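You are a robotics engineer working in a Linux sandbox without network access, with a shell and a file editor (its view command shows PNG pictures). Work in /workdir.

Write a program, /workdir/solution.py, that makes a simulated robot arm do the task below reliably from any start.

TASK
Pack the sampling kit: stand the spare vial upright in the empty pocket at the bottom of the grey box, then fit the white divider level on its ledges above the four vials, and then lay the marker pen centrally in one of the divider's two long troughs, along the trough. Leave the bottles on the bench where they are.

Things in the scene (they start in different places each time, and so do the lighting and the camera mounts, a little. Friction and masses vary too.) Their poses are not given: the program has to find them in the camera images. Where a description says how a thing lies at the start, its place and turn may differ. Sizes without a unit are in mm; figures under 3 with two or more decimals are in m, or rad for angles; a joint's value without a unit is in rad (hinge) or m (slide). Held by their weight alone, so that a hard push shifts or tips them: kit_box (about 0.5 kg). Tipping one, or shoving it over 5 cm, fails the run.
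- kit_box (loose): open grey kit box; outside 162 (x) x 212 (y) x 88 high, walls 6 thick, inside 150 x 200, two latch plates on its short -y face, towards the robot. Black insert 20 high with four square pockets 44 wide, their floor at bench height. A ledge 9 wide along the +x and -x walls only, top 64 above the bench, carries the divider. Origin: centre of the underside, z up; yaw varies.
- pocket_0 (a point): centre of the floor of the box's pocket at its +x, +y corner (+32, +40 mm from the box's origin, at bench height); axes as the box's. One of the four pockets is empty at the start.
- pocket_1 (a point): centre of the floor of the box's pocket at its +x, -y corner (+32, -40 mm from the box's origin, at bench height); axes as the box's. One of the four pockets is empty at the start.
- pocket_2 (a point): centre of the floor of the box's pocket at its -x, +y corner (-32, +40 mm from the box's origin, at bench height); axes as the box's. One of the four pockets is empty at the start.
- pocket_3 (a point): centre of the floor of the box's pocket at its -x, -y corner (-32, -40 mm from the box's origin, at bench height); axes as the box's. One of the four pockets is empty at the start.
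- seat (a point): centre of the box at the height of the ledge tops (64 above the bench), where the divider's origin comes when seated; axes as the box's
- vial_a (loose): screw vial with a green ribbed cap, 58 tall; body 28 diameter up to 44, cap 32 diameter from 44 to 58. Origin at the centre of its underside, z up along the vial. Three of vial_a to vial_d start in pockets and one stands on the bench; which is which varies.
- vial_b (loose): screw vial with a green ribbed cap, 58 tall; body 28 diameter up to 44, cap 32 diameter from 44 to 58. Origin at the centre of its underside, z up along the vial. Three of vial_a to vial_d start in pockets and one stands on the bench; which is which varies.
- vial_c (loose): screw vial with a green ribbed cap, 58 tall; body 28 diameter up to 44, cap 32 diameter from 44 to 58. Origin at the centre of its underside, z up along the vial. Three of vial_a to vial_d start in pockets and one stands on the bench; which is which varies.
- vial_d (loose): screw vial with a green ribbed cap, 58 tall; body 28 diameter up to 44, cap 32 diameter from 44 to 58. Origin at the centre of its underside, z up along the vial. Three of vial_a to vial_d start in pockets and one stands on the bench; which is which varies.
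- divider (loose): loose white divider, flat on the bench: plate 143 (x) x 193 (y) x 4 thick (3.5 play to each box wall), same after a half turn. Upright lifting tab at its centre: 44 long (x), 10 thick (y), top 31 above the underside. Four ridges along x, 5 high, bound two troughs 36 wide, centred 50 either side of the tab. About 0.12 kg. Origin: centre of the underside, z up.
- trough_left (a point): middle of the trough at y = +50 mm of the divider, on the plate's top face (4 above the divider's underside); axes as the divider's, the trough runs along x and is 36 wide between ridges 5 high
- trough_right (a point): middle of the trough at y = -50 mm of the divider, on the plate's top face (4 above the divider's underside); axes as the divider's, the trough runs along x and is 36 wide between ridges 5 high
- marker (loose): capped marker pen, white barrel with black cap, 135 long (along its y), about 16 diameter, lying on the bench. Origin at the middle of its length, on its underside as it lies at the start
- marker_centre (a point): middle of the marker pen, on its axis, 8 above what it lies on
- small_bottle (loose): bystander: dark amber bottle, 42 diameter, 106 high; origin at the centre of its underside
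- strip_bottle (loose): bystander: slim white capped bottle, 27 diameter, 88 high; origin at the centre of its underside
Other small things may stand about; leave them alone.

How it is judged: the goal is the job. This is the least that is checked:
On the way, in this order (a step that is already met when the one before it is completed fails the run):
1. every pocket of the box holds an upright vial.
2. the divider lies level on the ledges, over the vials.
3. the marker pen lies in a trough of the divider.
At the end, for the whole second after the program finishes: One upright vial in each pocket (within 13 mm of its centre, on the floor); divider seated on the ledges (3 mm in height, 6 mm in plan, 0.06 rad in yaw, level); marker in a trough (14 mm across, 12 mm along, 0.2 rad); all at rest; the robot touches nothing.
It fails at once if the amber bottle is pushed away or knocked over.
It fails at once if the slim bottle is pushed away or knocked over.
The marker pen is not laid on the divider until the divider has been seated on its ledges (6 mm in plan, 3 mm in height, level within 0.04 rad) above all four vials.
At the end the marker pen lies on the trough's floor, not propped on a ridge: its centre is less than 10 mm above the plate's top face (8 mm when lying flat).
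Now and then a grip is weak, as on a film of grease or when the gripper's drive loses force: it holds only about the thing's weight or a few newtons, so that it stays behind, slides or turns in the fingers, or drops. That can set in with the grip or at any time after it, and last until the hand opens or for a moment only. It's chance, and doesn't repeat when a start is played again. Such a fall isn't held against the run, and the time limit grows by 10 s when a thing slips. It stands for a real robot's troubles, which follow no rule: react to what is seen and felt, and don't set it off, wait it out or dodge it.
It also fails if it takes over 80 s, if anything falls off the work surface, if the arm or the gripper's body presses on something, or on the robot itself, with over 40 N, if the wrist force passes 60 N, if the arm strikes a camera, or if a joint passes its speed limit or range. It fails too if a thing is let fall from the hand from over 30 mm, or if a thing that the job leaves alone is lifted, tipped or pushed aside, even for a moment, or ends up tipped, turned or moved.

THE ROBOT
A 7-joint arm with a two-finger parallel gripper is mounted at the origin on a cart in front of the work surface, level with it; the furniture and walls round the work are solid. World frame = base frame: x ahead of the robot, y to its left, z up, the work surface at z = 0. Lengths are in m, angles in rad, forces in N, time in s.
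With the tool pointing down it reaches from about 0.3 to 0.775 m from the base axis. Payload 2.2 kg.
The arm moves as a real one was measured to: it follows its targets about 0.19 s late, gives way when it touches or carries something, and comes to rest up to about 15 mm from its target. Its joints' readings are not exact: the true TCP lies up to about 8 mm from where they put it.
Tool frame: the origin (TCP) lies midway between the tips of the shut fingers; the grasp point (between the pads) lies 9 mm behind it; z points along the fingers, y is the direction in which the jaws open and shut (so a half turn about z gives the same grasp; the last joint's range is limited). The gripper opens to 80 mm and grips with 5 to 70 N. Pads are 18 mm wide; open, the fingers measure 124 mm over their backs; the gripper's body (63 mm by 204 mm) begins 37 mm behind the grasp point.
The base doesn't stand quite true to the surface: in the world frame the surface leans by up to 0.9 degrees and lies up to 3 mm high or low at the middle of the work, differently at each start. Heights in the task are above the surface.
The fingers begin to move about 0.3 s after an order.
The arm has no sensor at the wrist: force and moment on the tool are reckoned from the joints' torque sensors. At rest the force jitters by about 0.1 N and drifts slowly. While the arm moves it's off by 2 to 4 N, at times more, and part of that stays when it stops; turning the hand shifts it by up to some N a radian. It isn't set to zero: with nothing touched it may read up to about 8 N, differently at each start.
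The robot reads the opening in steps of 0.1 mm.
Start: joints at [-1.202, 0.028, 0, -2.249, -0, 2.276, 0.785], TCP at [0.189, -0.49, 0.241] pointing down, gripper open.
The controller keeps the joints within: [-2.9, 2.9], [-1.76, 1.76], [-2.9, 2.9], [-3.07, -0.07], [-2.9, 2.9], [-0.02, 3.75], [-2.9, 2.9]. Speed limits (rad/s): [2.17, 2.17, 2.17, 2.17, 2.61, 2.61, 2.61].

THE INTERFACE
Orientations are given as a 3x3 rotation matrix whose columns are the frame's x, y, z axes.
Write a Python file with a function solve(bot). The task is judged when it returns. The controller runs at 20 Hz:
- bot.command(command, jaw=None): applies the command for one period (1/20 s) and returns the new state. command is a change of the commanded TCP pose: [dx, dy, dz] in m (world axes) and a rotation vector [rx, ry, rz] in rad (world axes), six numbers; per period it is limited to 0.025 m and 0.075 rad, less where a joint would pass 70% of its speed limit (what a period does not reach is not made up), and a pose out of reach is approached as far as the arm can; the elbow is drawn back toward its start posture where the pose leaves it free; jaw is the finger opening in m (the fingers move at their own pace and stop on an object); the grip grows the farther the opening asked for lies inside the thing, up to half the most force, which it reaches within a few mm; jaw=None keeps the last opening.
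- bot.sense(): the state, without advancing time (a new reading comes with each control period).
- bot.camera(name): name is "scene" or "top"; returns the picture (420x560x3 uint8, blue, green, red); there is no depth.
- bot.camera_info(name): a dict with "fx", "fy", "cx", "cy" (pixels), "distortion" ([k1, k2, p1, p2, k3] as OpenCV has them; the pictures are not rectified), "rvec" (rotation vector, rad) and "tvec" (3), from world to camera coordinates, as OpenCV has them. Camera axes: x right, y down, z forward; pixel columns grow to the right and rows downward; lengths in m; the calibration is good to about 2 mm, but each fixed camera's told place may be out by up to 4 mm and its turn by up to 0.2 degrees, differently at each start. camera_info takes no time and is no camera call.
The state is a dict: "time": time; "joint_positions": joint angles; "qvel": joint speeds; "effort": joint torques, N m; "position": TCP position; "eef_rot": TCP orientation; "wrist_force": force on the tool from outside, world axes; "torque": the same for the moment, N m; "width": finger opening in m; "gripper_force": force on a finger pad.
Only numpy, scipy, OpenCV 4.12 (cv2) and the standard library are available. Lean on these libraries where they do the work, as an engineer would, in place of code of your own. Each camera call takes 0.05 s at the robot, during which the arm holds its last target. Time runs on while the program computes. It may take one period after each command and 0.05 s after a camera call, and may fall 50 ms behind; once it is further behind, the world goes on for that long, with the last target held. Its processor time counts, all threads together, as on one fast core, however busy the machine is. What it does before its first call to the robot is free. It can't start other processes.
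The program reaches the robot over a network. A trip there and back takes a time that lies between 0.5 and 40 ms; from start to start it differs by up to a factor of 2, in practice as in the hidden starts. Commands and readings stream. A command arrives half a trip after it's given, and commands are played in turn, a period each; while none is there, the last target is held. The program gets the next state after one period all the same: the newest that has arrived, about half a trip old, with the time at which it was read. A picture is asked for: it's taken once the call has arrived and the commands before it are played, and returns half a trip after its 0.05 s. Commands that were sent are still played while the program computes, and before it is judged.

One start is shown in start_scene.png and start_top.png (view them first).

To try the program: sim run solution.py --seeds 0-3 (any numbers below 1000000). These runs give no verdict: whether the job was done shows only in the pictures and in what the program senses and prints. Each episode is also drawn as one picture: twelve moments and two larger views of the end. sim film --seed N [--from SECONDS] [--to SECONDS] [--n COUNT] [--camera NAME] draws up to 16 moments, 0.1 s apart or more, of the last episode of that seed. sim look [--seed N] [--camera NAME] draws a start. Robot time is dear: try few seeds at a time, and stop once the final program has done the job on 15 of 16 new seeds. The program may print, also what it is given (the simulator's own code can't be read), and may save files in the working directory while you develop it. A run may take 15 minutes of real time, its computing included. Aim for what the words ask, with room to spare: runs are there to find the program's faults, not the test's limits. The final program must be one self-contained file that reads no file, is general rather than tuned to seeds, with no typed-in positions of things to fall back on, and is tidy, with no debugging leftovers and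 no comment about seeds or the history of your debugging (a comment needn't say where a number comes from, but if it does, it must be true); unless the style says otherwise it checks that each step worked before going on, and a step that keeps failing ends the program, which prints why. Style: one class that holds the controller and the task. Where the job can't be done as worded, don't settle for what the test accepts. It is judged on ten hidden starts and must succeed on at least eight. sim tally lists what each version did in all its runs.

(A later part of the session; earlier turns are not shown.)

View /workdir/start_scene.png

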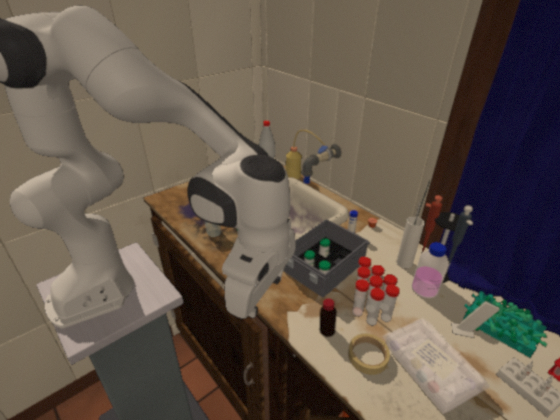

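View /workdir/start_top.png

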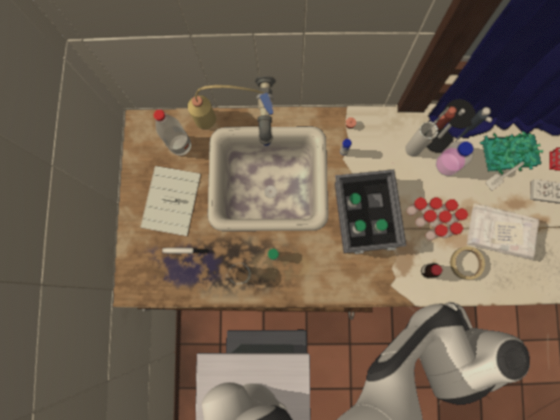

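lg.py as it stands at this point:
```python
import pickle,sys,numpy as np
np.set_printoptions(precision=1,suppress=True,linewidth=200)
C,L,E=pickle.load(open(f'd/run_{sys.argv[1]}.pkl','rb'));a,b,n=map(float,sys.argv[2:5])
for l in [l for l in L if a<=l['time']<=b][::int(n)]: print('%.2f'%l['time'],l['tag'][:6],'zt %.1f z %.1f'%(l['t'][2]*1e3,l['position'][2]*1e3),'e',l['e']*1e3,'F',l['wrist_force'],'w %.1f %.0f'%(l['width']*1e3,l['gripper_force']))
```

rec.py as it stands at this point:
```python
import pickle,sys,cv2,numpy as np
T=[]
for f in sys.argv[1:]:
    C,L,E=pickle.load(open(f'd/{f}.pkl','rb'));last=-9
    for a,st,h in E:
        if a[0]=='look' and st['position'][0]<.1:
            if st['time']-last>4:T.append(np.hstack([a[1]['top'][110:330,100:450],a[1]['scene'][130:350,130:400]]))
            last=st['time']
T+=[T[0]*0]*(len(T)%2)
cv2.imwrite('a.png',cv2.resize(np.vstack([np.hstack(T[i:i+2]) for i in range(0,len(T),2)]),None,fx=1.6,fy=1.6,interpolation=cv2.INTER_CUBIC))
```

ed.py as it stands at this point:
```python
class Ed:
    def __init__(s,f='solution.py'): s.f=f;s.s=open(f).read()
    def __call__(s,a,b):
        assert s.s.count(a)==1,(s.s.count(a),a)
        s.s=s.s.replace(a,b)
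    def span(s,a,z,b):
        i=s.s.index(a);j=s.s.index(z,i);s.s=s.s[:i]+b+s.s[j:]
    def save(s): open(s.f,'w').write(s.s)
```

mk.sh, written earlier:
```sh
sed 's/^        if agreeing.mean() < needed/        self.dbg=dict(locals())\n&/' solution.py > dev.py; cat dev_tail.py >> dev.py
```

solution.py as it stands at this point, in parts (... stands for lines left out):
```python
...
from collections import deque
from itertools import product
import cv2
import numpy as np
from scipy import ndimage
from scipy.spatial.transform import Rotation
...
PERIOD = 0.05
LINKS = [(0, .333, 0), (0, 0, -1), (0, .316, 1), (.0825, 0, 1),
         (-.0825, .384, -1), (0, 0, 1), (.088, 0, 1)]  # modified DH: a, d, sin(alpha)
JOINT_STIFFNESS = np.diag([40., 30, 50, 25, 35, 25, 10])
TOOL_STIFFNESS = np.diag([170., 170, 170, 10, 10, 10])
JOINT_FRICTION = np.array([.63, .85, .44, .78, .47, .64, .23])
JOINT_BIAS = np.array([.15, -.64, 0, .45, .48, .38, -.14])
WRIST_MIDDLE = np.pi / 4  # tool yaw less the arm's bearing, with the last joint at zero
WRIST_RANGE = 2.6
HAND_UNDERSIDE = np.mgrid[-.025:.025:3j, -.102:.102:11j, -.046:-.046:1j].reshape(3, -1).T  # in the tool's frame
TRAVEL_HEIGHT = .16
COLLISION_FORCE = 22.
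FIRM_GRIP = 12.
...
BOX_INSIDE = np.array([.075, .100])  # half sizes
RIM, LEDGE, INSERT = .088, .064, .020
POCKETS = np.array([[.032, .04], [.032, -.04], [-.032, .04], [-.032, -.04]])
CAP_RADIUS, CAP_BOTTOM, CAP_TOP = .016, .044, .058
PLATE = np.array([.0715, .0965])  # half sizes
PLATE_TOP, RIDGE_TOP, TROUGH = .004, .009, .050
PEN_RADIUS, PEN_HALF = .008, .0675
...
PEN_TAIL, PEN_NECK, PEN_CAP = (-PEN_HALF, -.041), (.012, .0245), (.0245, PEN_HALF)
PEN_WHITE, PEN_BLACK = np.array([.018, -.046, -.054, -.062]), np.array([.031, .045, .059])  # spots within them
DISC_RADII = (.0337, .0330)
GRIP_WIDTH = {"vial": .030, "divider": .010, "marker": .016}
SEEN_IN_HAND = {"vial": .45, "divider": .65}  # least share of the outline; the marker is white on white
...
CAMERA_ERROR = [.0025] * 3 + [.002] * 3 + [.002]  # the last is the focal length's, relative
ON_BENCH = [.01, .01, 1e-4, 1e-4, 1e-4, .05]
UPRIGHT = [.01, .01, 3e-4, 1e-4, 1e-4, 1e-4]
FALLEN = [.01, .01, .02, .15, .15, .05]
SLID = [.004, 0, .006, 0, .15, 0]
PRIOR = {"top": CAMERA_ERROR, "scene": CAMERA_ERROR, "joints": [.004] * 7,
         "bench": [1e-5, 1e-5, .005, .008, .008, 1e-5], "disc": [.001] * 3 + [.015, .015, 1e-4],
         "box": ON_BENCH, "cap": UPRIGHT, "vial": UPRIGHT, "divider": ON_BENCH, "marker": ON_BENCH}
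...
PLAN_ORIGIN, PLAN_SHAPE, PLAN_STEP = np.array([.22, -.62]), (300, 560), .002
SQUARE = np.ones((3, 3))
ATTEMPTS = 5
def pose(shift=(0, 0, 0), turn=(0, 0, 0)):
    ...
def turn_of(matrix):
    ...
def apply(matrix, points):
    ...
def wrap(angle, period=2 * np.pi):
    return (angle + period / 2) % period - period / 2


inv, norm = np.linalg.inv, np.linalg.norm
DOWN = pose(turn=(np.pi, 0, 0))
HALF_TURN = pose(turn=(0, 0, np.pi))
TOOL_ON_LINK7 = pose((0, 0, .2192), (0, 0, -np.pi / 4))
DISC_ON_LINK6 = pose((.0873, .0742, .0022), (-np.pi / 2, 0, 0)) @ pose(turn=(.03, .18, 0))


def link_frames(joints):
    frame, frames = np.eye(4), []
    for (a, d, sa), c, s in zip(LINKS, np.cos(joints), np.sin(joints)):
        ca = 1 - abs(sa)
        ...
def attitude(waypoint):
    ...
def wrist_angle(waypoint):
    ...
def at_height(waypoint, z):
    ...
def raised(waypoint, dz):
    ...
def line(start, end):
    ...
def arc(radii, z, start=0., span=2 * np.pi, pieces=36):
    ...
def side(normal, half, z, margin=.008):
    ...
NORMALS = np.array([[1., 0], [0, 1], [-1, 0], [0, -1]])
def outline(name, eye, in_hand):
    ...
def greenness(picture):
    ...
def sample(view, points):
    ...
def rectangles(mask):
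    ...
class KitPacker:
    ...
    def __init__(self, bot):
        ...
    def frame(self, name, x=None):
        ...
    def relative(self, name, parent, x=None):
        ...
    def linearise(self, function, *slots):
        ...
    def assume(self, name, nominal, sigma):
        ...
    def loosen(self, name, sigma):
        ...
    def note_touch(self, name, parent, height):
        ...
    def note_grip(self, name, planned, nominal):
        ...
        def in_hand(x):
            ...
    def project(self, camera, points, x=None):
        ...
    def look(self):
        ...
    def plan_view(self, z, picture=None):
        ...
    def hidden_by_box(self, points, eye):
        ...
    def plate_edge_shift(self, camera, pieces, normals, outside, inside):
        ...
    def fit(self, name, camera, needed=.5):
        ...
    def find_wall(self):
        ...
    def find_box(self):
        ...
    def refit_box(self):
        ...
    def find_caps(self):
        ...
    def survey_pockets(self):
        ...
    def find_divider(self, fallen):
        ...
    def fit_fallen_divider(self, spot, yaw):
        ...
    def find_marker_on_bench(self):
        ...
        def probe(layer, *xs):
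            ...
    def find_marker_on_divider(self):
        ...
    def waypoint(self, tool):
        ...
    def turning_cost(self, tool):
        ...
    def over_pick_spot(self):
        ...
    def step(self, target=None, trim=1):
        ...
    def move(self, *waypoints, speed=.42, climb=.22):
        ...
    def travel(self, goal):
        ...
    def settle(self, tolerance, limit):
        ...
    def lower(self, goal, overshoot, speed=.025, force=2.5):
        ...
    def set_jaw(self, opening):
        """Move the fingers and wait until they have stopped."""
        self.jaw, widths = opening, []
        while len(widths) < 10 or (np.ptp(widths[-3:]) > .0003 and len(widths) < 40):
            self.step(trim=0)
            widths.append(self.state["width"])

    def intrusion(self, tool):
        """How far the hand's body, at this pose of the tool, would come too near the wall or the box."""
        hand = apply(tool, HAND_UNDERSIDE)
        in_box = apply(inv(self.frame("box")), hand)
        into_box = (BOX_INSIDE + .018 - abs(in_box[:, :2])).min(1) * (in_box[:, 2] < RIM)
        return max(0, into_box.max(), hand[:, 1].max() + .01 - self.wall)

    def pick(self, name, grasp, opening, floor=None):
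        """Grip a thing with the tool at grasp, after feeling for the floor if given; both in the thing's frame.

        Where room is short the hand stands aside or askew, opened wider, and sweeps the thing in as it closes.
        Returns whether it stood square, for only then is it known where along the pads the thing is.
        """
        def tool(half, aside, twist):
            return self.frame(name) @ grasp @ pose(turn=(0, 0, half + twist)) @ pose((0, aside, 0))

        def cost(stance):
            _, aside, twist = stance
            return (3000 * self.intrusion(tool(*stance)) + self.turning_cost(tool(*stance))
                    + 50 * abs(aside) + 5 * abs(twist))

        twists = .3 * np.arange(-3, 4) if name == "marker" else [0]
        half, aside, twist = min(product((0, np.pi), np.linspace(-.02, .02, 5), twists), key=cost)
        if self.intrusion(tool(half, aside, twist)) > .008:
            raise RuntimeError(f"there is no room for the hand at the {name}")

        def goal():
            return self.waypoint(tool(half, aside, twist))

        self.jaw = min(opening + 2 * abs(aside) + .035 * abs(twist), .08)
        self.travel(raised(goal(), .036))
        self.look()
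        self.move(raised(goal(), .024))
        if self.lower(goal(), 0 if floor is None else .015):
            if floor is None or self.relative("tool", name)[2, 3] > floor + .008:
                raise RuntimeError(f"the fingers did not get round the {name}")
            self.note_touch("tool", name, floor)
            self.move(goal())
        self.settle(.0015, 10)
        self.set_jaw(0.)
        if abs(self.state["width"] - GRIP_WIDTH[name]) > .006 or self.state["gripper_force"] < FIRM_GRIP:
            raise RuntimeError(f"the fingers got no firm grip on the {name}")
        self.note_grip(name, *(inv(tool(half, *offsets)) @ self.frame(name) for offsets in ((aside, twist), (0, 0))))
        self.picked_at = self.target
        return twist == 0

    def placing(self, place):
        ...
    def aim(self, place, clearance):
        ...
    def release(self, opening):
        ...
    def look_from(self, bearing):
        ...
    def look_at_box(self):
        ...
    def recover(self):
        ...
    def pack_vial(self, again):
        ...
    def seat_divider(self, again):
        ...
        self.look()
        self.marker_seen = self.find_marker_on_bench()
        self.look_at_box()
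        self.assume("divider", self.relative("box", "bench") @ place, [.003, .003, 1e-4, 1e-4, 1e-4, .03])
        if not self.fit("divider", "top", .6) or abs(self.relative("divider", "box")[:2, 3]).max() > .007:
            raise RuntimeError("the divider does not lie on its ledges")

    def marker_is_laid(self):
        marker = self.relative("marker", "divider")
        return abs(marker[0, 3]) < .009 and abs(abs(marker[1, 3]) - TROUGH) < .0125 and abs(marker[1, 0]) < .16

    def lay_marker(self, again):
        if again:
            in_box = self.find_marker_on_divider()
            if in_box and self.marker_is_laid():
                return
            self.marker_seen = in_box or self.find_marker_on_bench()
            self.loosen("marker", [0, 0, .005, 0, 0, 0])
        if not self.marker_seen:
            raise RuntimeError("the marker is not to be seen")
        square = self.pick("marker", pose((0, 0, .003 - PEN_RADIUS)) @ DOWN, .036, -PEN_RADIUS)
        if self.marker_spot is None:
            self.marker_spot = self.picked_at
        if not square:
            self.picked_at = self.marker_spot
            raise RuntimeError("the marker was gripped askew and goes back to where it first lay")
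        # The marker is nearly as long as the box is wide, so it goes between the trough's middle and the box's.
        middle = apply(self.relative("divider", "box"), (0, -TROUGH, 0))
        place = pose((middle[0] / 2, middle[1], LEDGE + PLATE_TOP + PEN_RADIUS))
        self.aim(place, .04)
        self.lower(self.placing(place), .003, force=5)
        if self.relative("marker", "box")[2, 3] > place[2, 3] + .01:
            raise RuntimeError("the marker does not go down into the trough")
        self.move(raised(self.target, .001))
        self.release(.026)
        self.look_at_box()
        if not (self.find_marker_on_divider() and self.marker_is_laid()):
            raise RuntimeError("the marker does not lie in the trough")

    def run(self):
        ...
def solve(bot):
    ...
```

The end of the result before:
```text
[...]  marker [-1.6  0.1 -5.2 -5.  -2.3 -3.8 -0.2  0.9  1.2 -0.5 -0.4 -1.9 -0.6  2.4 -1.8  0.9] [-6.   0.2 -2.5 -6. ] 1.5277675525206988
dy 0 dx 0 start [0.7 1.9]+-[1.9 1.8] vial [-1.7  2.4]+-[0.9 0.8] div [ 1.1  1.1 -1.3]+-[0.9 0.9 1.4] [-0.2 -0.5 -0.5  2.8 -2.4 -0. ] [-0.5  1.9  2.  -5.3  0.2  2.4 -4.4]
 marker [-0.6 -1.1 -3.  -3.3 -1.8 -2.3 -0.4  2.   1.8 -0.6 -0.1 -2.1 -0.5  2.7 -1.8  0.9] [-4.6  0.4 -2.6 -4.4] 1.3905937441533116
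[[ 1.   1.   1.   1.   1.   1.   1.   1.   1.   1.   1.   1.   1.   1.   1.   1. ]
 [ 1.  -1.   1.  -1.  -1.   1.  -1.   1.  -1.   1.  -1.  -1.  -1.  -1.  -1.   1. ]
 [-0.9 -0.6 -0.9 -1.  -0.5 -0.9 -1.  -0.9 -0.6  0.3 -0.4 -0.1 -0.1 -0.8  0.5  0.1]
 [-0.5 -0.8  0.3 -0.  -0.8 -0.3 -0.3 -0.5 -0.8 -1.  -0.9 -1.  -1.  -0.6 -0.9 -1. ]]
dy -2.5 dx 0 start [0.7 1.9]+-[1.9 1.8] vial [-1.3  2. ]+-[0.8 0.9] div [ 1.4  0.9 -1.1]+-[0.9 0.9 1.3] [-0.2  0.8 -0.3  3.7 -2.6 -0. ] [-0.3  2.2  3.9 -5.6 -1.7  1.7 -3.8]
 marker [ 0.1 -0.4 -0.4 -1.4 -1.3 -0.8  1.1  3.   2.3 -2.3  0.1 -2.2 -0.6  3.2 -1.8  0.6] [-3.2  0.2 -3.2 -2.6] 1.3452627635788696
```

```bash
cd /workdir; cp d/drop_2945.pkl d/run_x.pkl; python3 lg.py x 58.8 66 3 | cut -c1-125; rm d/run_x.pkl; python3 rec.py drop_2945
```

View /workdir/a.png

```text
58.80 step zt 135.6 z 159.0 e [-5.4 -7.2 -4.6 17.1 20.6 -1.6] F [1.3 3.3 0.9] w 80.0 0
58.95 step zt 106.9 z 144.5 e [-3.9 -9.3 -4.2  6.5  7.9  0.8] F [ 1.1  3.3 -0.6] w 80.0 0
59.10 step zt 76.3 z 119.0 e [-0.8 -9.6 -3.   1.6  3.2  2.3] F [1.6 3.9 0. ] w 80.0 0
59.25 step zt 56.1 z 85.8 e [ 5.2 -6.9  1.7 -2.7 -1.8  3.6] F [1.2 2.  0.2] w 80.0 0
59.40 step zt 46.9 z 58.8 e [ 8.5 -4.7  5.3 -7.1 -6.4  3.2] F [-0.5  2.2 -1.3] w 80.0 0
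59.55 step zt 46.2 z 45.0 e [ 4.7 -2.6  6.1 -8.9 -7.6  3. ] F [ 0.3  1.9 -2.9] w 80.0 0
59.70 step zt 46.2 z 41.5 e [ 0.8 -1.6  5.2 -7.4 -7.6  1.4] F [ 1.5  2.1 -1.5] w 80.0 0
59.85 step zt 46.2 z 42.0 e [-0.8 -1.2  4.2 -4.3 -6.3 -0.4] F [ 0.1  1.2 -1.3] w 80.0 0
60.12 step zt 45.0 z 42.1 e [-0.9 -0.7  4.2 -1.3 -7.2 -1.5] F [-0.   2.  -1.2] w 80.0 0
60.27 step zt 40.9 z 42.1 e [-0.7 -0.4  3.  -0.  -7.1 -1.5] F [ 0.2  2.2 -0.8] w 80.0 0
60.42 step zt 36.8 z 41.8 e [-0.6  0.2  0.5  2.6 -5.1 -1.8] F [-0.5  1.9 -0.2] w 80.0 0
60.57 step zt 34.0 z 39.4 e [-0.1  0.2 -1.2  4.4 -3.5 -2.6] F [-0.9  1.9  0.6] w 80.0 0
60.72 step zt 30.3 z 35.7 e [ 0.8 -0.2 -1.   4.6 -3.  -3.1] F [-0.3  2.  -0.6] w 80.0 0
60.87 step zt 26.7 z 32.1 e [ 1.5 -0.3 -0.7  4.5 -2.6 -2.6] F [-0.3  1.9 -1.4] w 80.0 0
61.02 step zt 23.0 z 28.5 e [ 1.3 -0.3 -0.6  3.6 -1.8 -0.1] F [-0.4  1.2 -1.4] w 80.0 0
61.17 step zt 19.4 z 24.9 e [ 0.9 -0.4 -0.6  2.5 -1.1  2.7] F [ 0.   2.4 -1.9] w 80.0 0
61.32 step zt 15.7 z 21.1 e [ 0.4 -0.5 -0.6  1.5 -0.6  4.9] F [ 0.3  2.7 -1.1] w 80.0 0
61.47 step zt 12.0 z 17.4 e [ 0.1 -0.5 -0.4  0.8 -0.3  6.6] F [-0.3  1.5 -0.2] w 80.0 0
61.62 step zt 8.4 z 13.6 e [-0.1 -0.5 -0.3  0.4 -0.2  7.7] F [ 0.8  0.4 -0.7] w 80.0 0
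61.77 step zt 4.7 z 9.9 e [-0.2 -0.5 -0.3  0.2 -0.2  8.4] F [ 0.8  1.7 -1.3] w 80.0 0
61.92 step zt 1.1 z 7.3 e [-0.4 -0.4 -1.4  0.3  0.1  8.2] F [-4.3  5.   8.4] w 80.0 5
62.07 step zt 8.0 z 7.3 e [-0.4 -0.4  0.1  1.  -0.3  9. ] F [-3.2  5.1  8.3] w 80.0 5
62.22 step zt 9.0 z 7.5 e [-0.4 -0.5  0.3  0.4  0.2  5.7] F [-1.2  3.1  0.7] w 80.0 1
62.37 step zt 10.0 z 8.7 e [-1.1  0.2 -0.1  0.5  2.9 -2.4] F [-0.1  2.7 -1. ] w 80.0 0
62.52 step zt 10.3 z 10.9 e [-2.1  1.  -1.3  1.   7.  -5.5] F [ 0.6  0.5 -0.4] w 80.0 0
62.67 step zt 10.3 z 11.8 e [-2.1  1.4 -1.7  1.1  7.2 -5.9] F [-0.2  1.  -0.8] w 80.0 0
62.82 step zt 10.3 z 11.4 e [-0.6  1.  -1.1  0.7  4.8 -5.6] F [-0.4  1.6  0.7] w 80.0 0
62.97 step zt 10.3 z 10.8 e [ 0.4  0.2 -0.5  0.5  2.5 -4.7] F [-0.8  0.4 -0.6] w 80.0 0
63.12 step zt 10.3 z 10.6 e [ 0.4 -0.5 -0.3  0.5  1.7 -3.7] F [-1.1  1.  -0. ] w 80.0 0
63.27 step zt 10.3 z 10.6 e [ 0.3 -0.7 -0.3  0.6  1.6 -2.6] F [-0.7  1.5  0. ] w 74.5 0
63.42 step zt 10.3 z 10.5 e [ 0.4 -0.6 -0.3  0.8  1.5 -1.2] F [-0.6  1.4 -0.1] w 60.2 0
63.57 step zt 10.3 z 10.5 e [ 0.4 -0.6 -0.2  0.9  1.4  0. ] F [-0.2  1.2  0.3] w 45.1 0
63.72 step zt 10.3 z 10.5 e [ 0.6 -0.7 -0.2  0.7  0.8  1.2] F [-1.2  1.6  0.9] w 30.2 4
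63.87 step zt 10.3 z 10.0 e [ 3.  -1.1  0.3 -1.4 -4.3  4.6] F [-2.7  1.7  1.4] w 16.5 30
64.02 step zt 10.3 z 10.1 e [ 3.4 -1.4  0.2 -1.5 -5.   4.5] F [0.6 0.6 0.8] w 14.5 33
64.17 step zt 16.0 z 10.4 e [ 2.9 -1.9  0.6 -1.4 -4.4  3.3] F [ 0.6  0.5 -0.9] w 14.5 33
64.32 step zt 22.6 z 13.1 e [ 1.6 -1.   1.2 -1.3  0.1 -0.4] F [ 0.2  1.6 -1.3] w 14.5 33
64.47 step zt 29.3 z 19.0 e [ 0.4  0.2  1.3 -2.9  2.  -2.4] F [ 0.4  1.6 -0.9] w 14.6 34
64.62 step zt 34.0 z 25.7 e [ 0.6  0.7  0.8 -4.5  0.  -3.1] F [-0.8  2.9 -2.1] w 14.6 34
64.77 step zt 48.6 z 32.0 e [ 0.7  1.   1.2 -4.2  0.1 -2.9] F [-0.   2.8 -2.5] w 14.5 34
64.92 step zt 74.3 z 41.6 e [ 0.6  1.4  3.4 -5.  -2.4 -2.3] F [-0.5  1.5 -2.9] w 14.6 34
65.07 step zt 107.3 z 60.6 e [ 0.3  2.3  6.2 -6.8 -7.6 -0.6] F [-0.4  1.2 -4. ] w 14.6 34
65.22 step zt 135.9 z 91.2 e [-0.9  4.1  4.9 -6.9 -9.3  0.3] F [-0.6  2.9 -1.9] w 14.6 34
65.37 step zt 153.4 z 126.3 e [-3.9  6.7 -1.  -3.4 -0.9 -4.2] F [-1.   1.  -1.4] w 14.5 33
65.52 step zt 160.0 z 151.7 e [-5.6  5.8 -5.3 -3.1  5.5 -5. ] F [ 0.1  0.4 -1.1] w 14.5 33
65.67 step zt 160.0 z 161.4 e [-6.5  2.1 -4.5 -0.4 10.6 -9.6] F [ 0.4 -0.2 -0.6] w 14.5 33
65.82 step zt 160.0 z 160.8 e [ -4.8  -4.5  -0.9   0.4   1.1 -17.3] F [ 1.   0.1 -1.9] w 14.5 33
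65.97 step zt 160.0 z 159.5 e [ -3.6  -9.    0.5  -4.8   0.1 -20. ] F [ 0.5  1.5 -0.2] w 14.5 33
```

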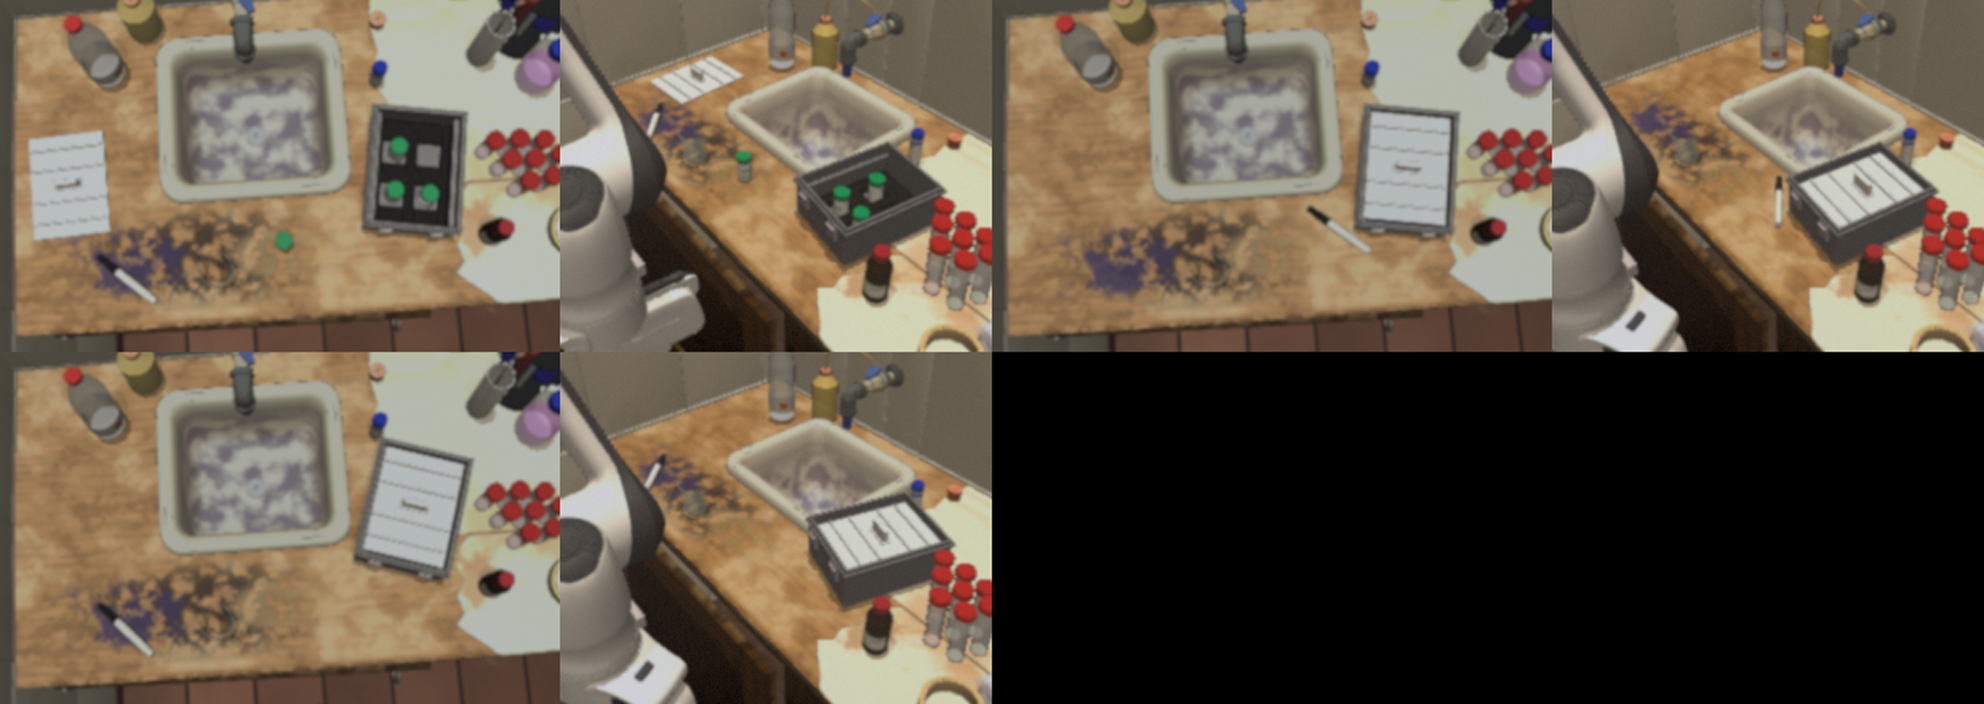

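```bash
cd /workdir; python3 - <<'E'
from ed import Ed
R=Ed()
R("(.0873, .0742, .0022)","(.0872, .074, .0037)")
R.span("    def intrusion","        self.travel(raised(goal(), .036))",'''    def intrusion(self, points):
        """How much too near the wall or the box these points come."""
        in_box = apply(inv(self.frame("box")), points)
        into_box = (BOX_INSIDE + .018 - abs(in_box[:, :2])).min(1) * (in_box[:, 2] < RIM)
        return max(0, into_box.max(), points[:, 1].max() + .01 - self.wall)

    def stance(self, name, grasp):
        """The least shift (along the pads, across them) and twist of a grasp that leave room for the hand."""
        def crowding(along, aside, twist):
            tool = self.frame(name) @ grasp @ pose((along, 0, 0), (0, 0, twist)) @ pose((0, aside, 0))
            swung_marker = np.outer(np.linspace(-1.2, 1.2, 9 if twist else 0) * PEN_HALF - along, [1, 0, 0])
            return self.intrusion(apply(tool, np.vstack([HAND_UNDERSIDE, swung_marker])))

        alongs, twists = ((-.04, 0, .04), .3 * np.arange(-3, 4)) if name == "marker" else ([0], [0])
        best = min(product(alongs, .01 * np.arange(-2, 3), twists),
                   key=lambda option: 3000 * crowding(*option) + np.abs(option) @ [40, 50, 10])
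        if crowding(*best) > .005:
            raise RuntimeError(f"there is no room for the hand at the {name}")
        return best

    def pick(self, name, grasp, opening, floor=None):
        """Grip a thing with the tool at grasp, after feeling for the floor if given; both in the thing's frame.

        Where room is short the hand stands aside or askew, opened wider, and sweeps the thing in as it closes.
        Returns whether it stood square, for only then is it known where along the pads the thing is.
        """
        along, aside, twist = self.stance(name, grasp)
        grasp = grasp @ pose((along, 0, 0))
        approach = grasp @ pose(turn=(0, 0, twist)) @ pose((0, aside, 0))
        flip = min((np.eye(4), HALF_TURN), key=lambda turn: self.turning_cost(self.frame(name) @ approach @ turn))

        def goal():
            return self.waypoint(self.frame(name) @ approach @ flip)

        self.jaw = min(opening + 2 * abs(aside) + .035 * abs(twist), .08)
''')
R.span("        self.note_grip(name, *(","        self.picked_at = self.target","        self.note_grip(name, inv(approach @ flip), inv(grasp @ flip))\n")
R('''    def marker_is_laid''','''    def follow_closed_box(self):
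        """Locate the box again by the divider seated in it, in case it has been pushed."""
        box_in_divider = self.relative("box", "divider")
        self.loosen("divider", [.006, .006, 0, 0, 0, .06])
        if not self.fit("divider", "top", .6):
            raise RuntimeError("the box and its divider are no longer where they were")
        self.nominal["box"] = self.relative("divider", "bench") @ box_in_divider
        self.x[self.slot["box"]] = 0

    def marker_is_laid''')
R('''            in_box = self.find_marker_on_divider()
''','''            self.follow_closed_box()
            in_box = self.find_marker_on_divider()
''')
R.save()
E
sh mk.sh; sim run drop.py --seeds 4 > o2.txt; grep -v -e 'fit ' o2.txt | grep -v caps
```

```text
seed 4: ran (95.9 s, 0.51 s of it while the program computed)
  peaks (forces smoothed over 0.04 s; joint_speed as a share of its limit): {'wrist_N': 14.04, 'joint_speed': 0.58}
  printed:
    6.4 grip vial [-0.5 -0.   0.3  0.   1.4 -0. ] 29.5
    12.6 LOWERED vial True [32.1 40.2 -0.3  3.  -0.3 -0.1]
    21.8 touch divider err 1.7
    23.6 grip divider [ 0.8  0.  -0.1 -0.   0.8  0. ] 9.8
    seat_divider, attempt 1: the grip on the divider went weak
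    23.8 RECOVER
    24.5 LOWERED divider True [-632.   -77.6    4.    -0.4    3.8  214.3]
    35.8 touch divider err 2.8
    37.4 grip divider [-1.2  0.  -0.6  0.   0.6 -0. ] 9.8
    44.8 LOWERED divider True [ 0.1  2.1 62.6  1.2 -0.9  3.2]
    53.3 touch marker err 0.7
    54.9 grip marker [ 0.6 -0.  -0.1 -0.   0.8 -0. ] 14.7
    lay_marker, attempt 1: the marker slipped out of the fingers
    57.2 RECOVER
    64.6 touch marker err 0.1
    66.3 grip marker [-0.  -0.  -0.4  0.   0.7 -0. ] 14.9
    lay_marker, attempt 2: the marker was gripped askew and goes back to where it first lay
    66.3 RECOVER
    71.0 LOWERED marker True [-532.3 -218.6    8.1   -2.1   -3.7 2591.1]
    81.8 touch marker err 0.3
    83.3 grip marker [ 0.9 -0.  -0.6  0.   0.7 -0. ] 14.9
    90.4 LOWERED marker False [   1.   -47.3   77.6   -0.8   -2.2 3141.4]
    The kit is packed.
    94.5 FINAL divider [ 1.7  2.4 64.  -0.   0.  -0.2]
    94.5 FINAL marker [    1.7   -49.7    76.     -0.     -0.  -3130.3]
    key 2945
seed 4 drawn, picture: /workdir/pics/film_37_4.png
1 run
```

```bash
cd /workdir; python3 - <<'E'
from ed import Ed
R=Ed()
R('''        print("The kit is packed.")''','''        divider, marker = (1000 * abs(self.relative(*pair)[:2, 3]) for pair in (("divider", "box"), ("marker", "divider")))
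        print(f"The kit is packed. The divider is {norm(divider):.1f} mm off centre; the marker is {marker[0]:.1f} mm "
              f"off along its trough and {abs(marker[1] - 1000 * TROUGH):.1f} mm across.")''')
R('''        divider, marker = (1000 * abs(self.relative(*pair)[:2, 3]) for pair in (("divider", "box"), ("marker", "divider")))
''','''        divider = 1000 * self.relative("divider", "box")[:2, 3]
        marker = 1000 * abs(self.relative("marker", "divider")[:2, 3])
''')
R.save()
E
awk 'length>120{print FNR}' solution.py; python3 -c "import solution"; sim run solution.py --seeds 100-107 | tee f1.txt
```

```text
seed 100: ran (50.74 s, 0.11 s of it while the program computed)
  peaks (forces smoothed over 0.04 s; joint_speed as a share of its limit): {'wrist_N': 13.05, 'joint_speed': 0.61}
  printed:
    The kit is packed. The divider is 1.8 mm off centre; the marker is 0.1 mm off along its trough and 4.8 mm across.
seed 101: ran (65.68 s, 0.2 s of it while the program computed)
  peaks (forces smoothed over 0.04 s; joint_speed as a share of its limit): {'wrist_N': 12.77, 'joint_speed': 0.65}
  printed:
    lay_marker, attempt 1: the grip on the marker went weak
    The kit is packed. The divider is 3.2 mm off centre; the marker is 3.8 mm off along its trough and 2.0 mm across.
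seed 102: ran (52.2 s, 0.16 s of it while the program computed)
  peaks (forces smoothed over 0.04 s; joint_speed as a share of its limit): {'wrist_N': 12.38, 'joint_speed': 0.52}
  printed:
    The kit is packed. The divider is 1.7 mm off centre; the marker is 3.5 mm off along its trough and 4.0 mm across.
seed 103: ran (50.73 s, 0.16 s of it while the program computed)
  peaks (forces smoothed over 0.04 s; joint_speed as a share of its limit): {'wrist_N': 11.38, 'joint_speed': 0.56}
  printed:
    The kit is packed. The divider is 3.3 mm off centre; the marker is 2.4 mm off along its trough and 0.7 mm across.
seed 104: ran (51.45 s, 0.17 s of it while the program computed)
  peaks (forces smoothed over 0.04 s; joint_speed as a share of its limit): {'wrist_N': 11.18, 'joint_speed': 0.62}
  printed:
    The kit is packed. The divider is 2.0 mm off centre; the marker is 1.4 mm off along its trough and 3.8 mm across.
seed 105: ran (51.95 s, 0.18 s of it while the program computed)
  peaks (forces smoothed over 0.04 s; joint_speed as a share of its limit): {'wrist_N': 11.34, 'joint_speed': 0.59}
  printed:
    The kit is packed. The divider is 3.0 mm off centre; the marker is 2.2 mm off along its trough and 0.5 mm across.
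seed 106: ran (56.14 s, 0.27 s of it while the program computed)
  peaks (forces smoothed over 0.04 s; joint_speed as a share of its limit): {'wrist_N': 12.97, 'joint_speed': 0.64}
  printed:
    seat_divider, attempt 1: the divider is not to be seen
    The kit is packed. The divider is 1.8 mm off centre; the marker is 2.7 mm off along its trough and 0.5 mm across.
seed 107: ran (63.56 s, 0.19 s of it while the program computed)
  peaks (forces smoothed over 0.04 s; joint_speed as a share of its limit): {'wrist_N': 11.23, 'joint_speed': 0.58}
  printed:
    pack_vial, attempt 1: the grip on the vial went weak
    The kit is packed. The divider is 2.6 mm off centre; the marker is 2.3 mm off along its trough and 1.1 mm across.
seed 100 drawn, picture: /workdir/pics/film_45_100.png
seed 101 drawn, picture: /workdir/pics/film_45_101.png
seed 102 drawn, picture: /workdir/pics/film_45_102.png
seed 103 drawn, picture: /workdir/pics/film_45_103.png
seed 104 drawn, picture: /workdir/pics/film_45_104.png
seed 105 drawn, picture: /workdir/pics/film_45_105.png
seed 106 drawn, picture: /workdir/pics/film_45_106.png
seed 107 drawn, picture: /workdir/pics/film_45_107.png
8 run
```

```bash
cd /workdir; sim run solution.py --seeds 108-115 | tee f2.txt | grep -v drawn; sim tally | tail -4
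```

View /workdir/pics/film_45_106.png

```text
seed 108: ran (52.77 s, 0.08 s of it while the program computed)
  peaks (forces smoothed over 0.04 s; joint_speed as a share of its limit): {'wrist_N': 11.31, 'joint_speed': 0.61}
  printed:
    The kit is packed. The divider is 1.5 mm off centre; the marker is 1.6 mm off along its trough and 2.9 mm across.
seed 109: ran (53.09 s, 0.22 s of it while the program computed)
  peaks (forces smoothed over 0.04 s; joint_speed as a share of its limit): {'wrist_N': 11.81, 'joint_speed': 0.52}
  printed:
    The kit is packed. The divider is 3.7 mm off centre; the marker is 0.2 mm off along its trough and 3.6 mm across.
seed 110: ran (65.38 s, 0.63 s of it while the program computed)
  peaks (forces smoothed over 0.04 s; joint_speed as a share of its limit): {'wrist_N': 11.09, 'joint_speed': 0.66}
  printed:
    seat_divider, attempt 1: the divider is not to be seen
    lay_marker, attempt 1: the marker does not lie in the trough
    lay_marker, attempt 2: the marker is not to be seen
    lay_marker, attempt 3: the marker is not to be seen
    lay_marker, attempt 4: the marker is not to be seen
    lay_marker, attempt 5: the marker is not to be seen
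    Giving up: lay_marker keeps failing.
seed 111: ran (50.87 s, 0.08 s of it while the program computed)
  peaks (forces smoothed over 0.04 s; joint_speed as a share of its limit): {'wrist_N': 11.35, 'joint_speed': 0.53}
  printed:
    The kit is packed. The divider is 3.6 mm off centre; the marker is 1.4 mm off along its trough and 1.3 mm across.
seed 112: ran (62.58 s, 0.2 s of it while the program computed)
  peaks (forces smoothed over 0.04 s; joint_speed as a share of its limit): {'wrist_N': 11.55, 'joint_speed': 0.63}
  printed:
    pack_vial, attempt 1: the grip on the vial went weak
    The kit is packed. The divider is 2.2 mm off centre; the marker is 1.7 mm off along its trough and 2.8 mm across.
seed 113: ran (52.07 s, 0.13 s of it while the program computed)
  peaks (forces smoothed over 0.04 s; joint_speed as a share of its limit): {'wrist_N': 11.84, 'joint_speed': 0.62}
  printed:
    The kit is packed. The divider is 3.4 mm off centre; the marker is 3.8 mm off along its trough and 0.5 mm across.
seed 114: ran (51.6 s, 0.23 s of it while the program computed)
  peaks (forces smoothed over 0.04 s; joint_speed as a share of its limit): {'wrist_N': 12.48, 'joint_speed': 0.6}
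  printed:
    The kit is packed. The divider is 3.2 mm off centre; the marker is 3.6 mm off along its trough and 3.5 mm across.
seed 115: ran (51.73 s, 0.18 s of it while the program computed)
  peaks (forces smoothed over 0.04 s; joint_speed as a share of its limit): {'wrist_N': 10.69, 'joint_speed': 0.65}
  printed:
    The kit is packed. The divider is 3.0 mm off centre; the marker is 2.0 mm off along its trough and 3.7 mm across.
8 run
version 11, drop.py: 1 runs, on seeds 4; peak wrist force 14 N, highest fall 49 mm, largest shift of a thing to be left alone 0 mm
version 12, drop.py: 2 runs, on seeds 4; peak wrist force 12 N, highest fall 93 mm, largest shift of a thing to be left alone 0 mm
version 13, drop.py: 1 runs, on seeds 4; peak wrist force 14 N, highest fall 47 mm, largest shift of a thing to be left alone 0 mm
version 14, solution.py as it stands: 16 runs, on seeds 100-115; peak wrist force 13 N, highest fall 1 mm, largest shift of a thing to be left alone 1 mm
```

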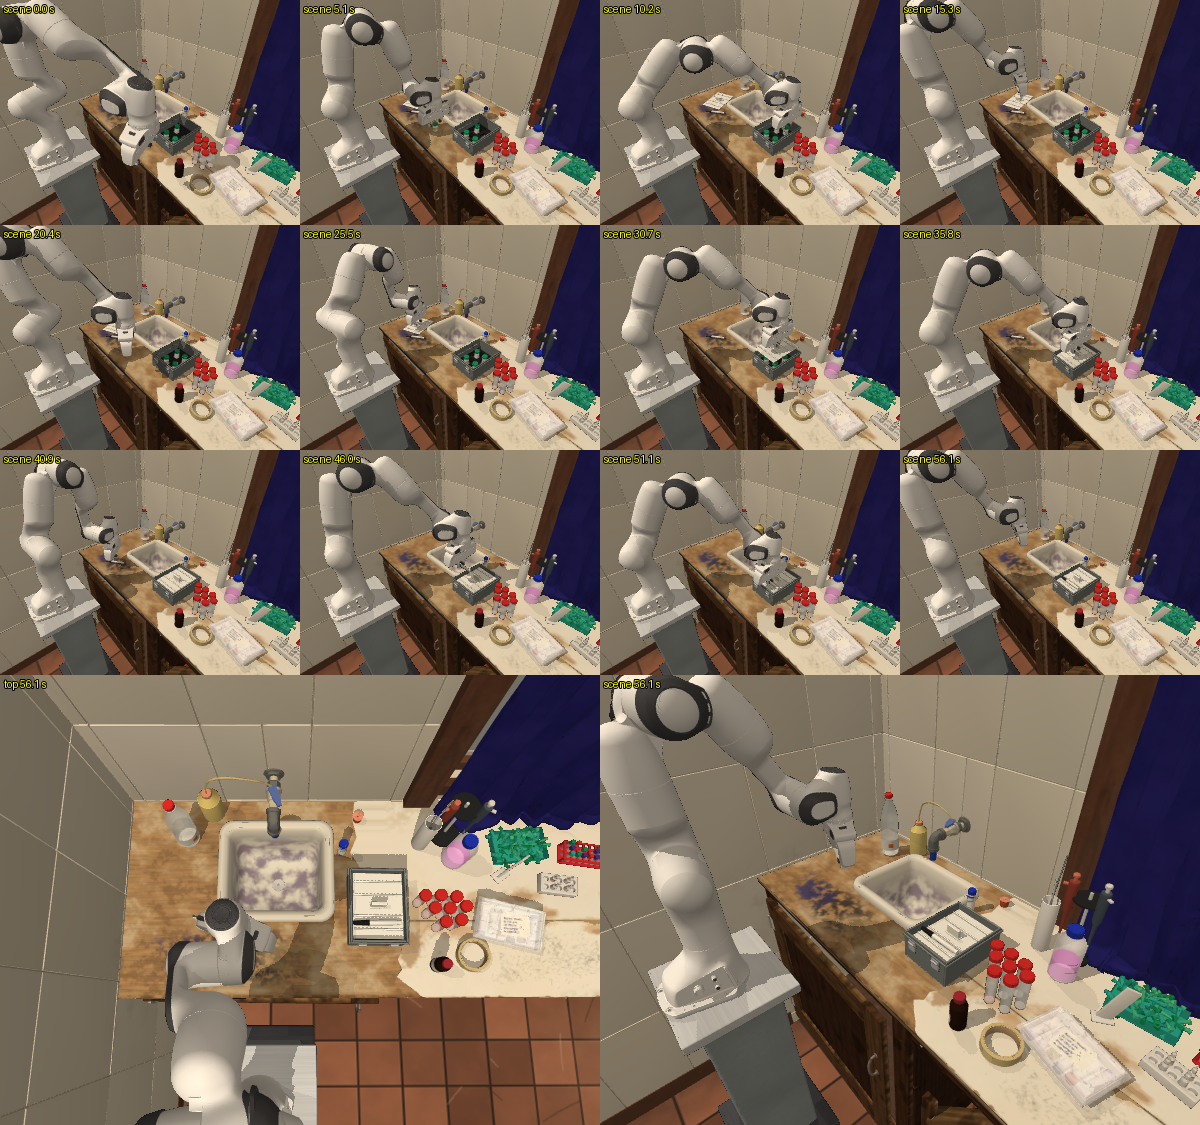

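```bash
cd /workdir; python3 -c "
import cv2,glob,numpy as np
T=[]
for s in range(100,116):
    i=cv2.imread(glob.glob(f'pics/film_*_{s}.png')[0])[820:1010,300:490];i=cv2.resize(i,None,fx=2.5,fy=2.5,interpolation=cv2.INTER_CUBIC);cv2.putText(i,str(s),(5,25),0,.9,(0,0,255),2);T.append(i)
cv2.imwrite('a.png',np.vstack([np.hstack(T[k:k+4]) for k in range(0,16,4)]))"; cp pics/film_*_110.png b.png
```

View /workdir/a.png

View /workdir/b.png

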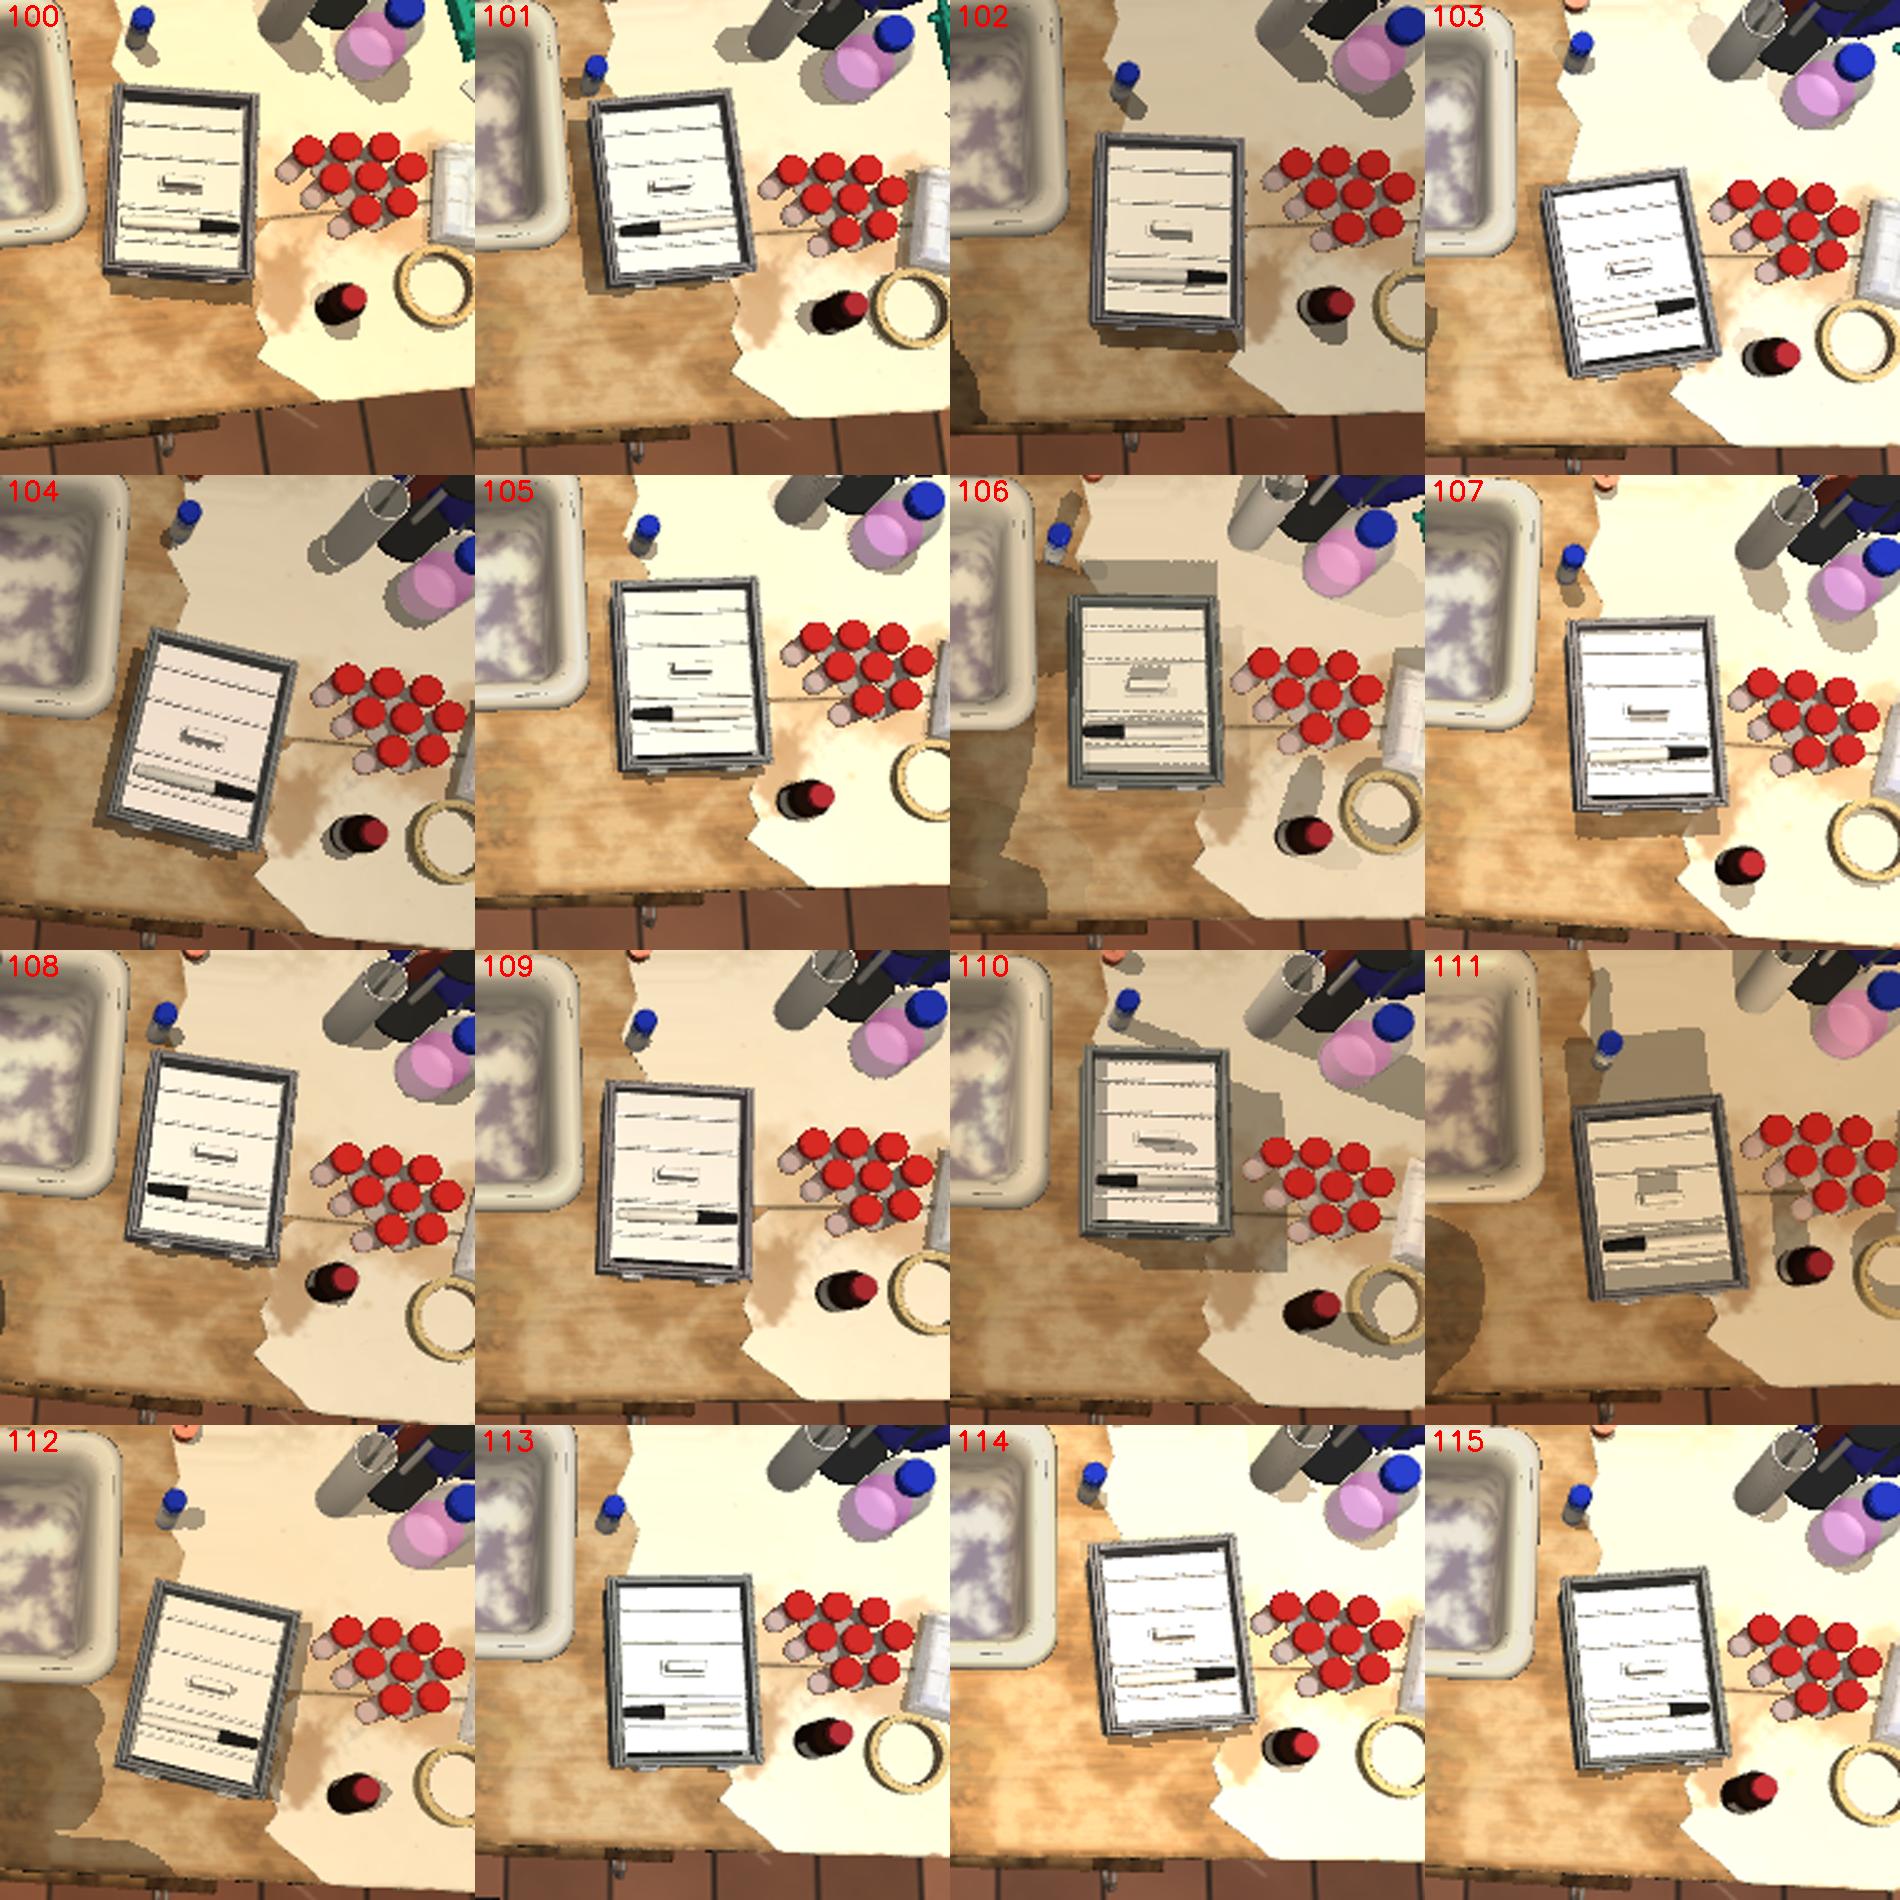

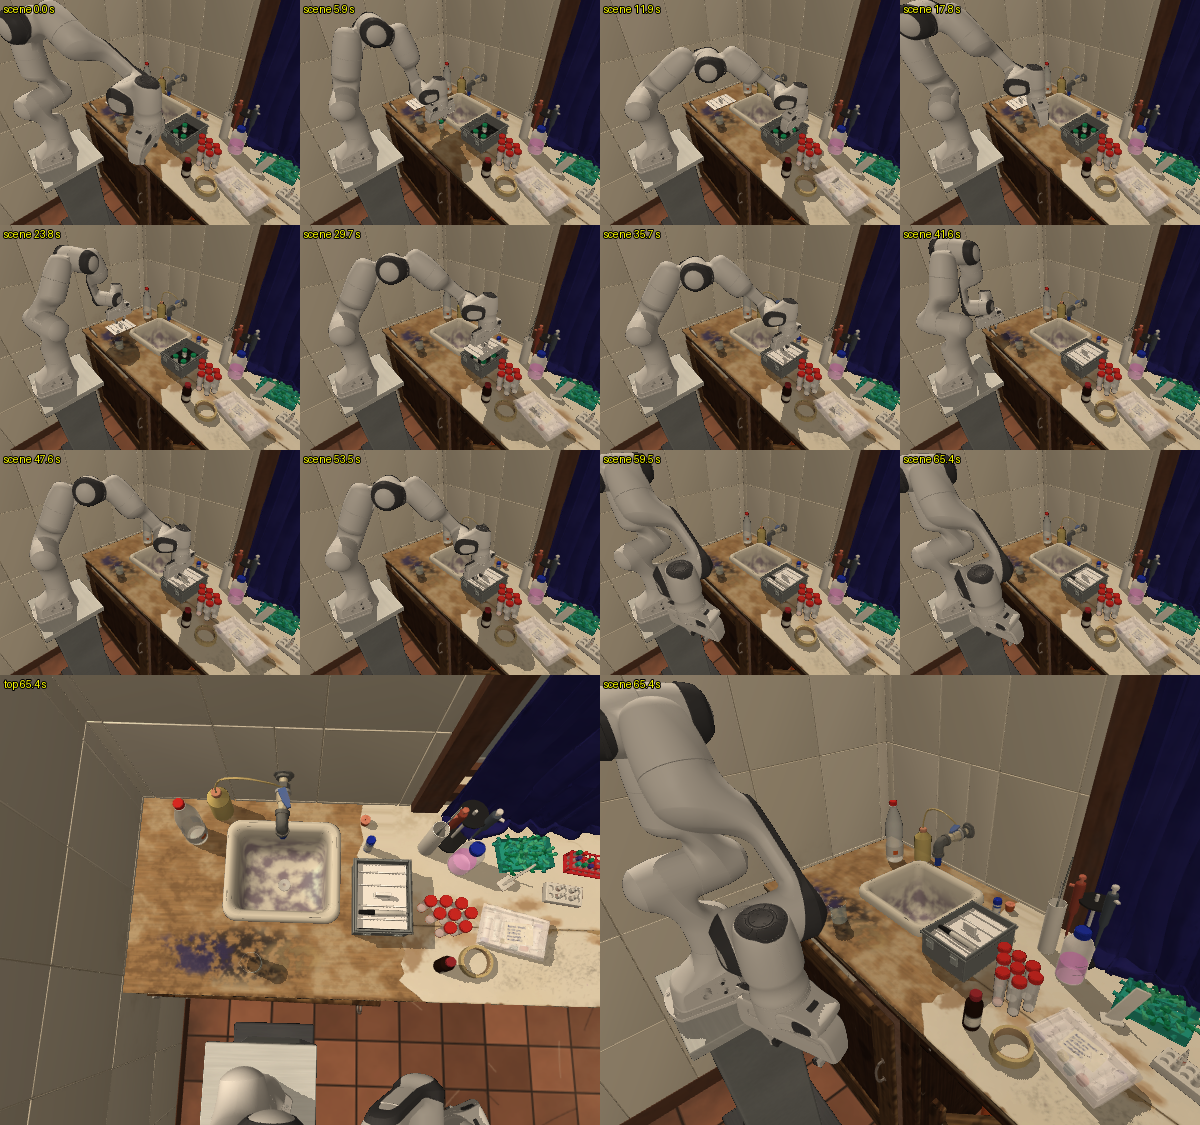

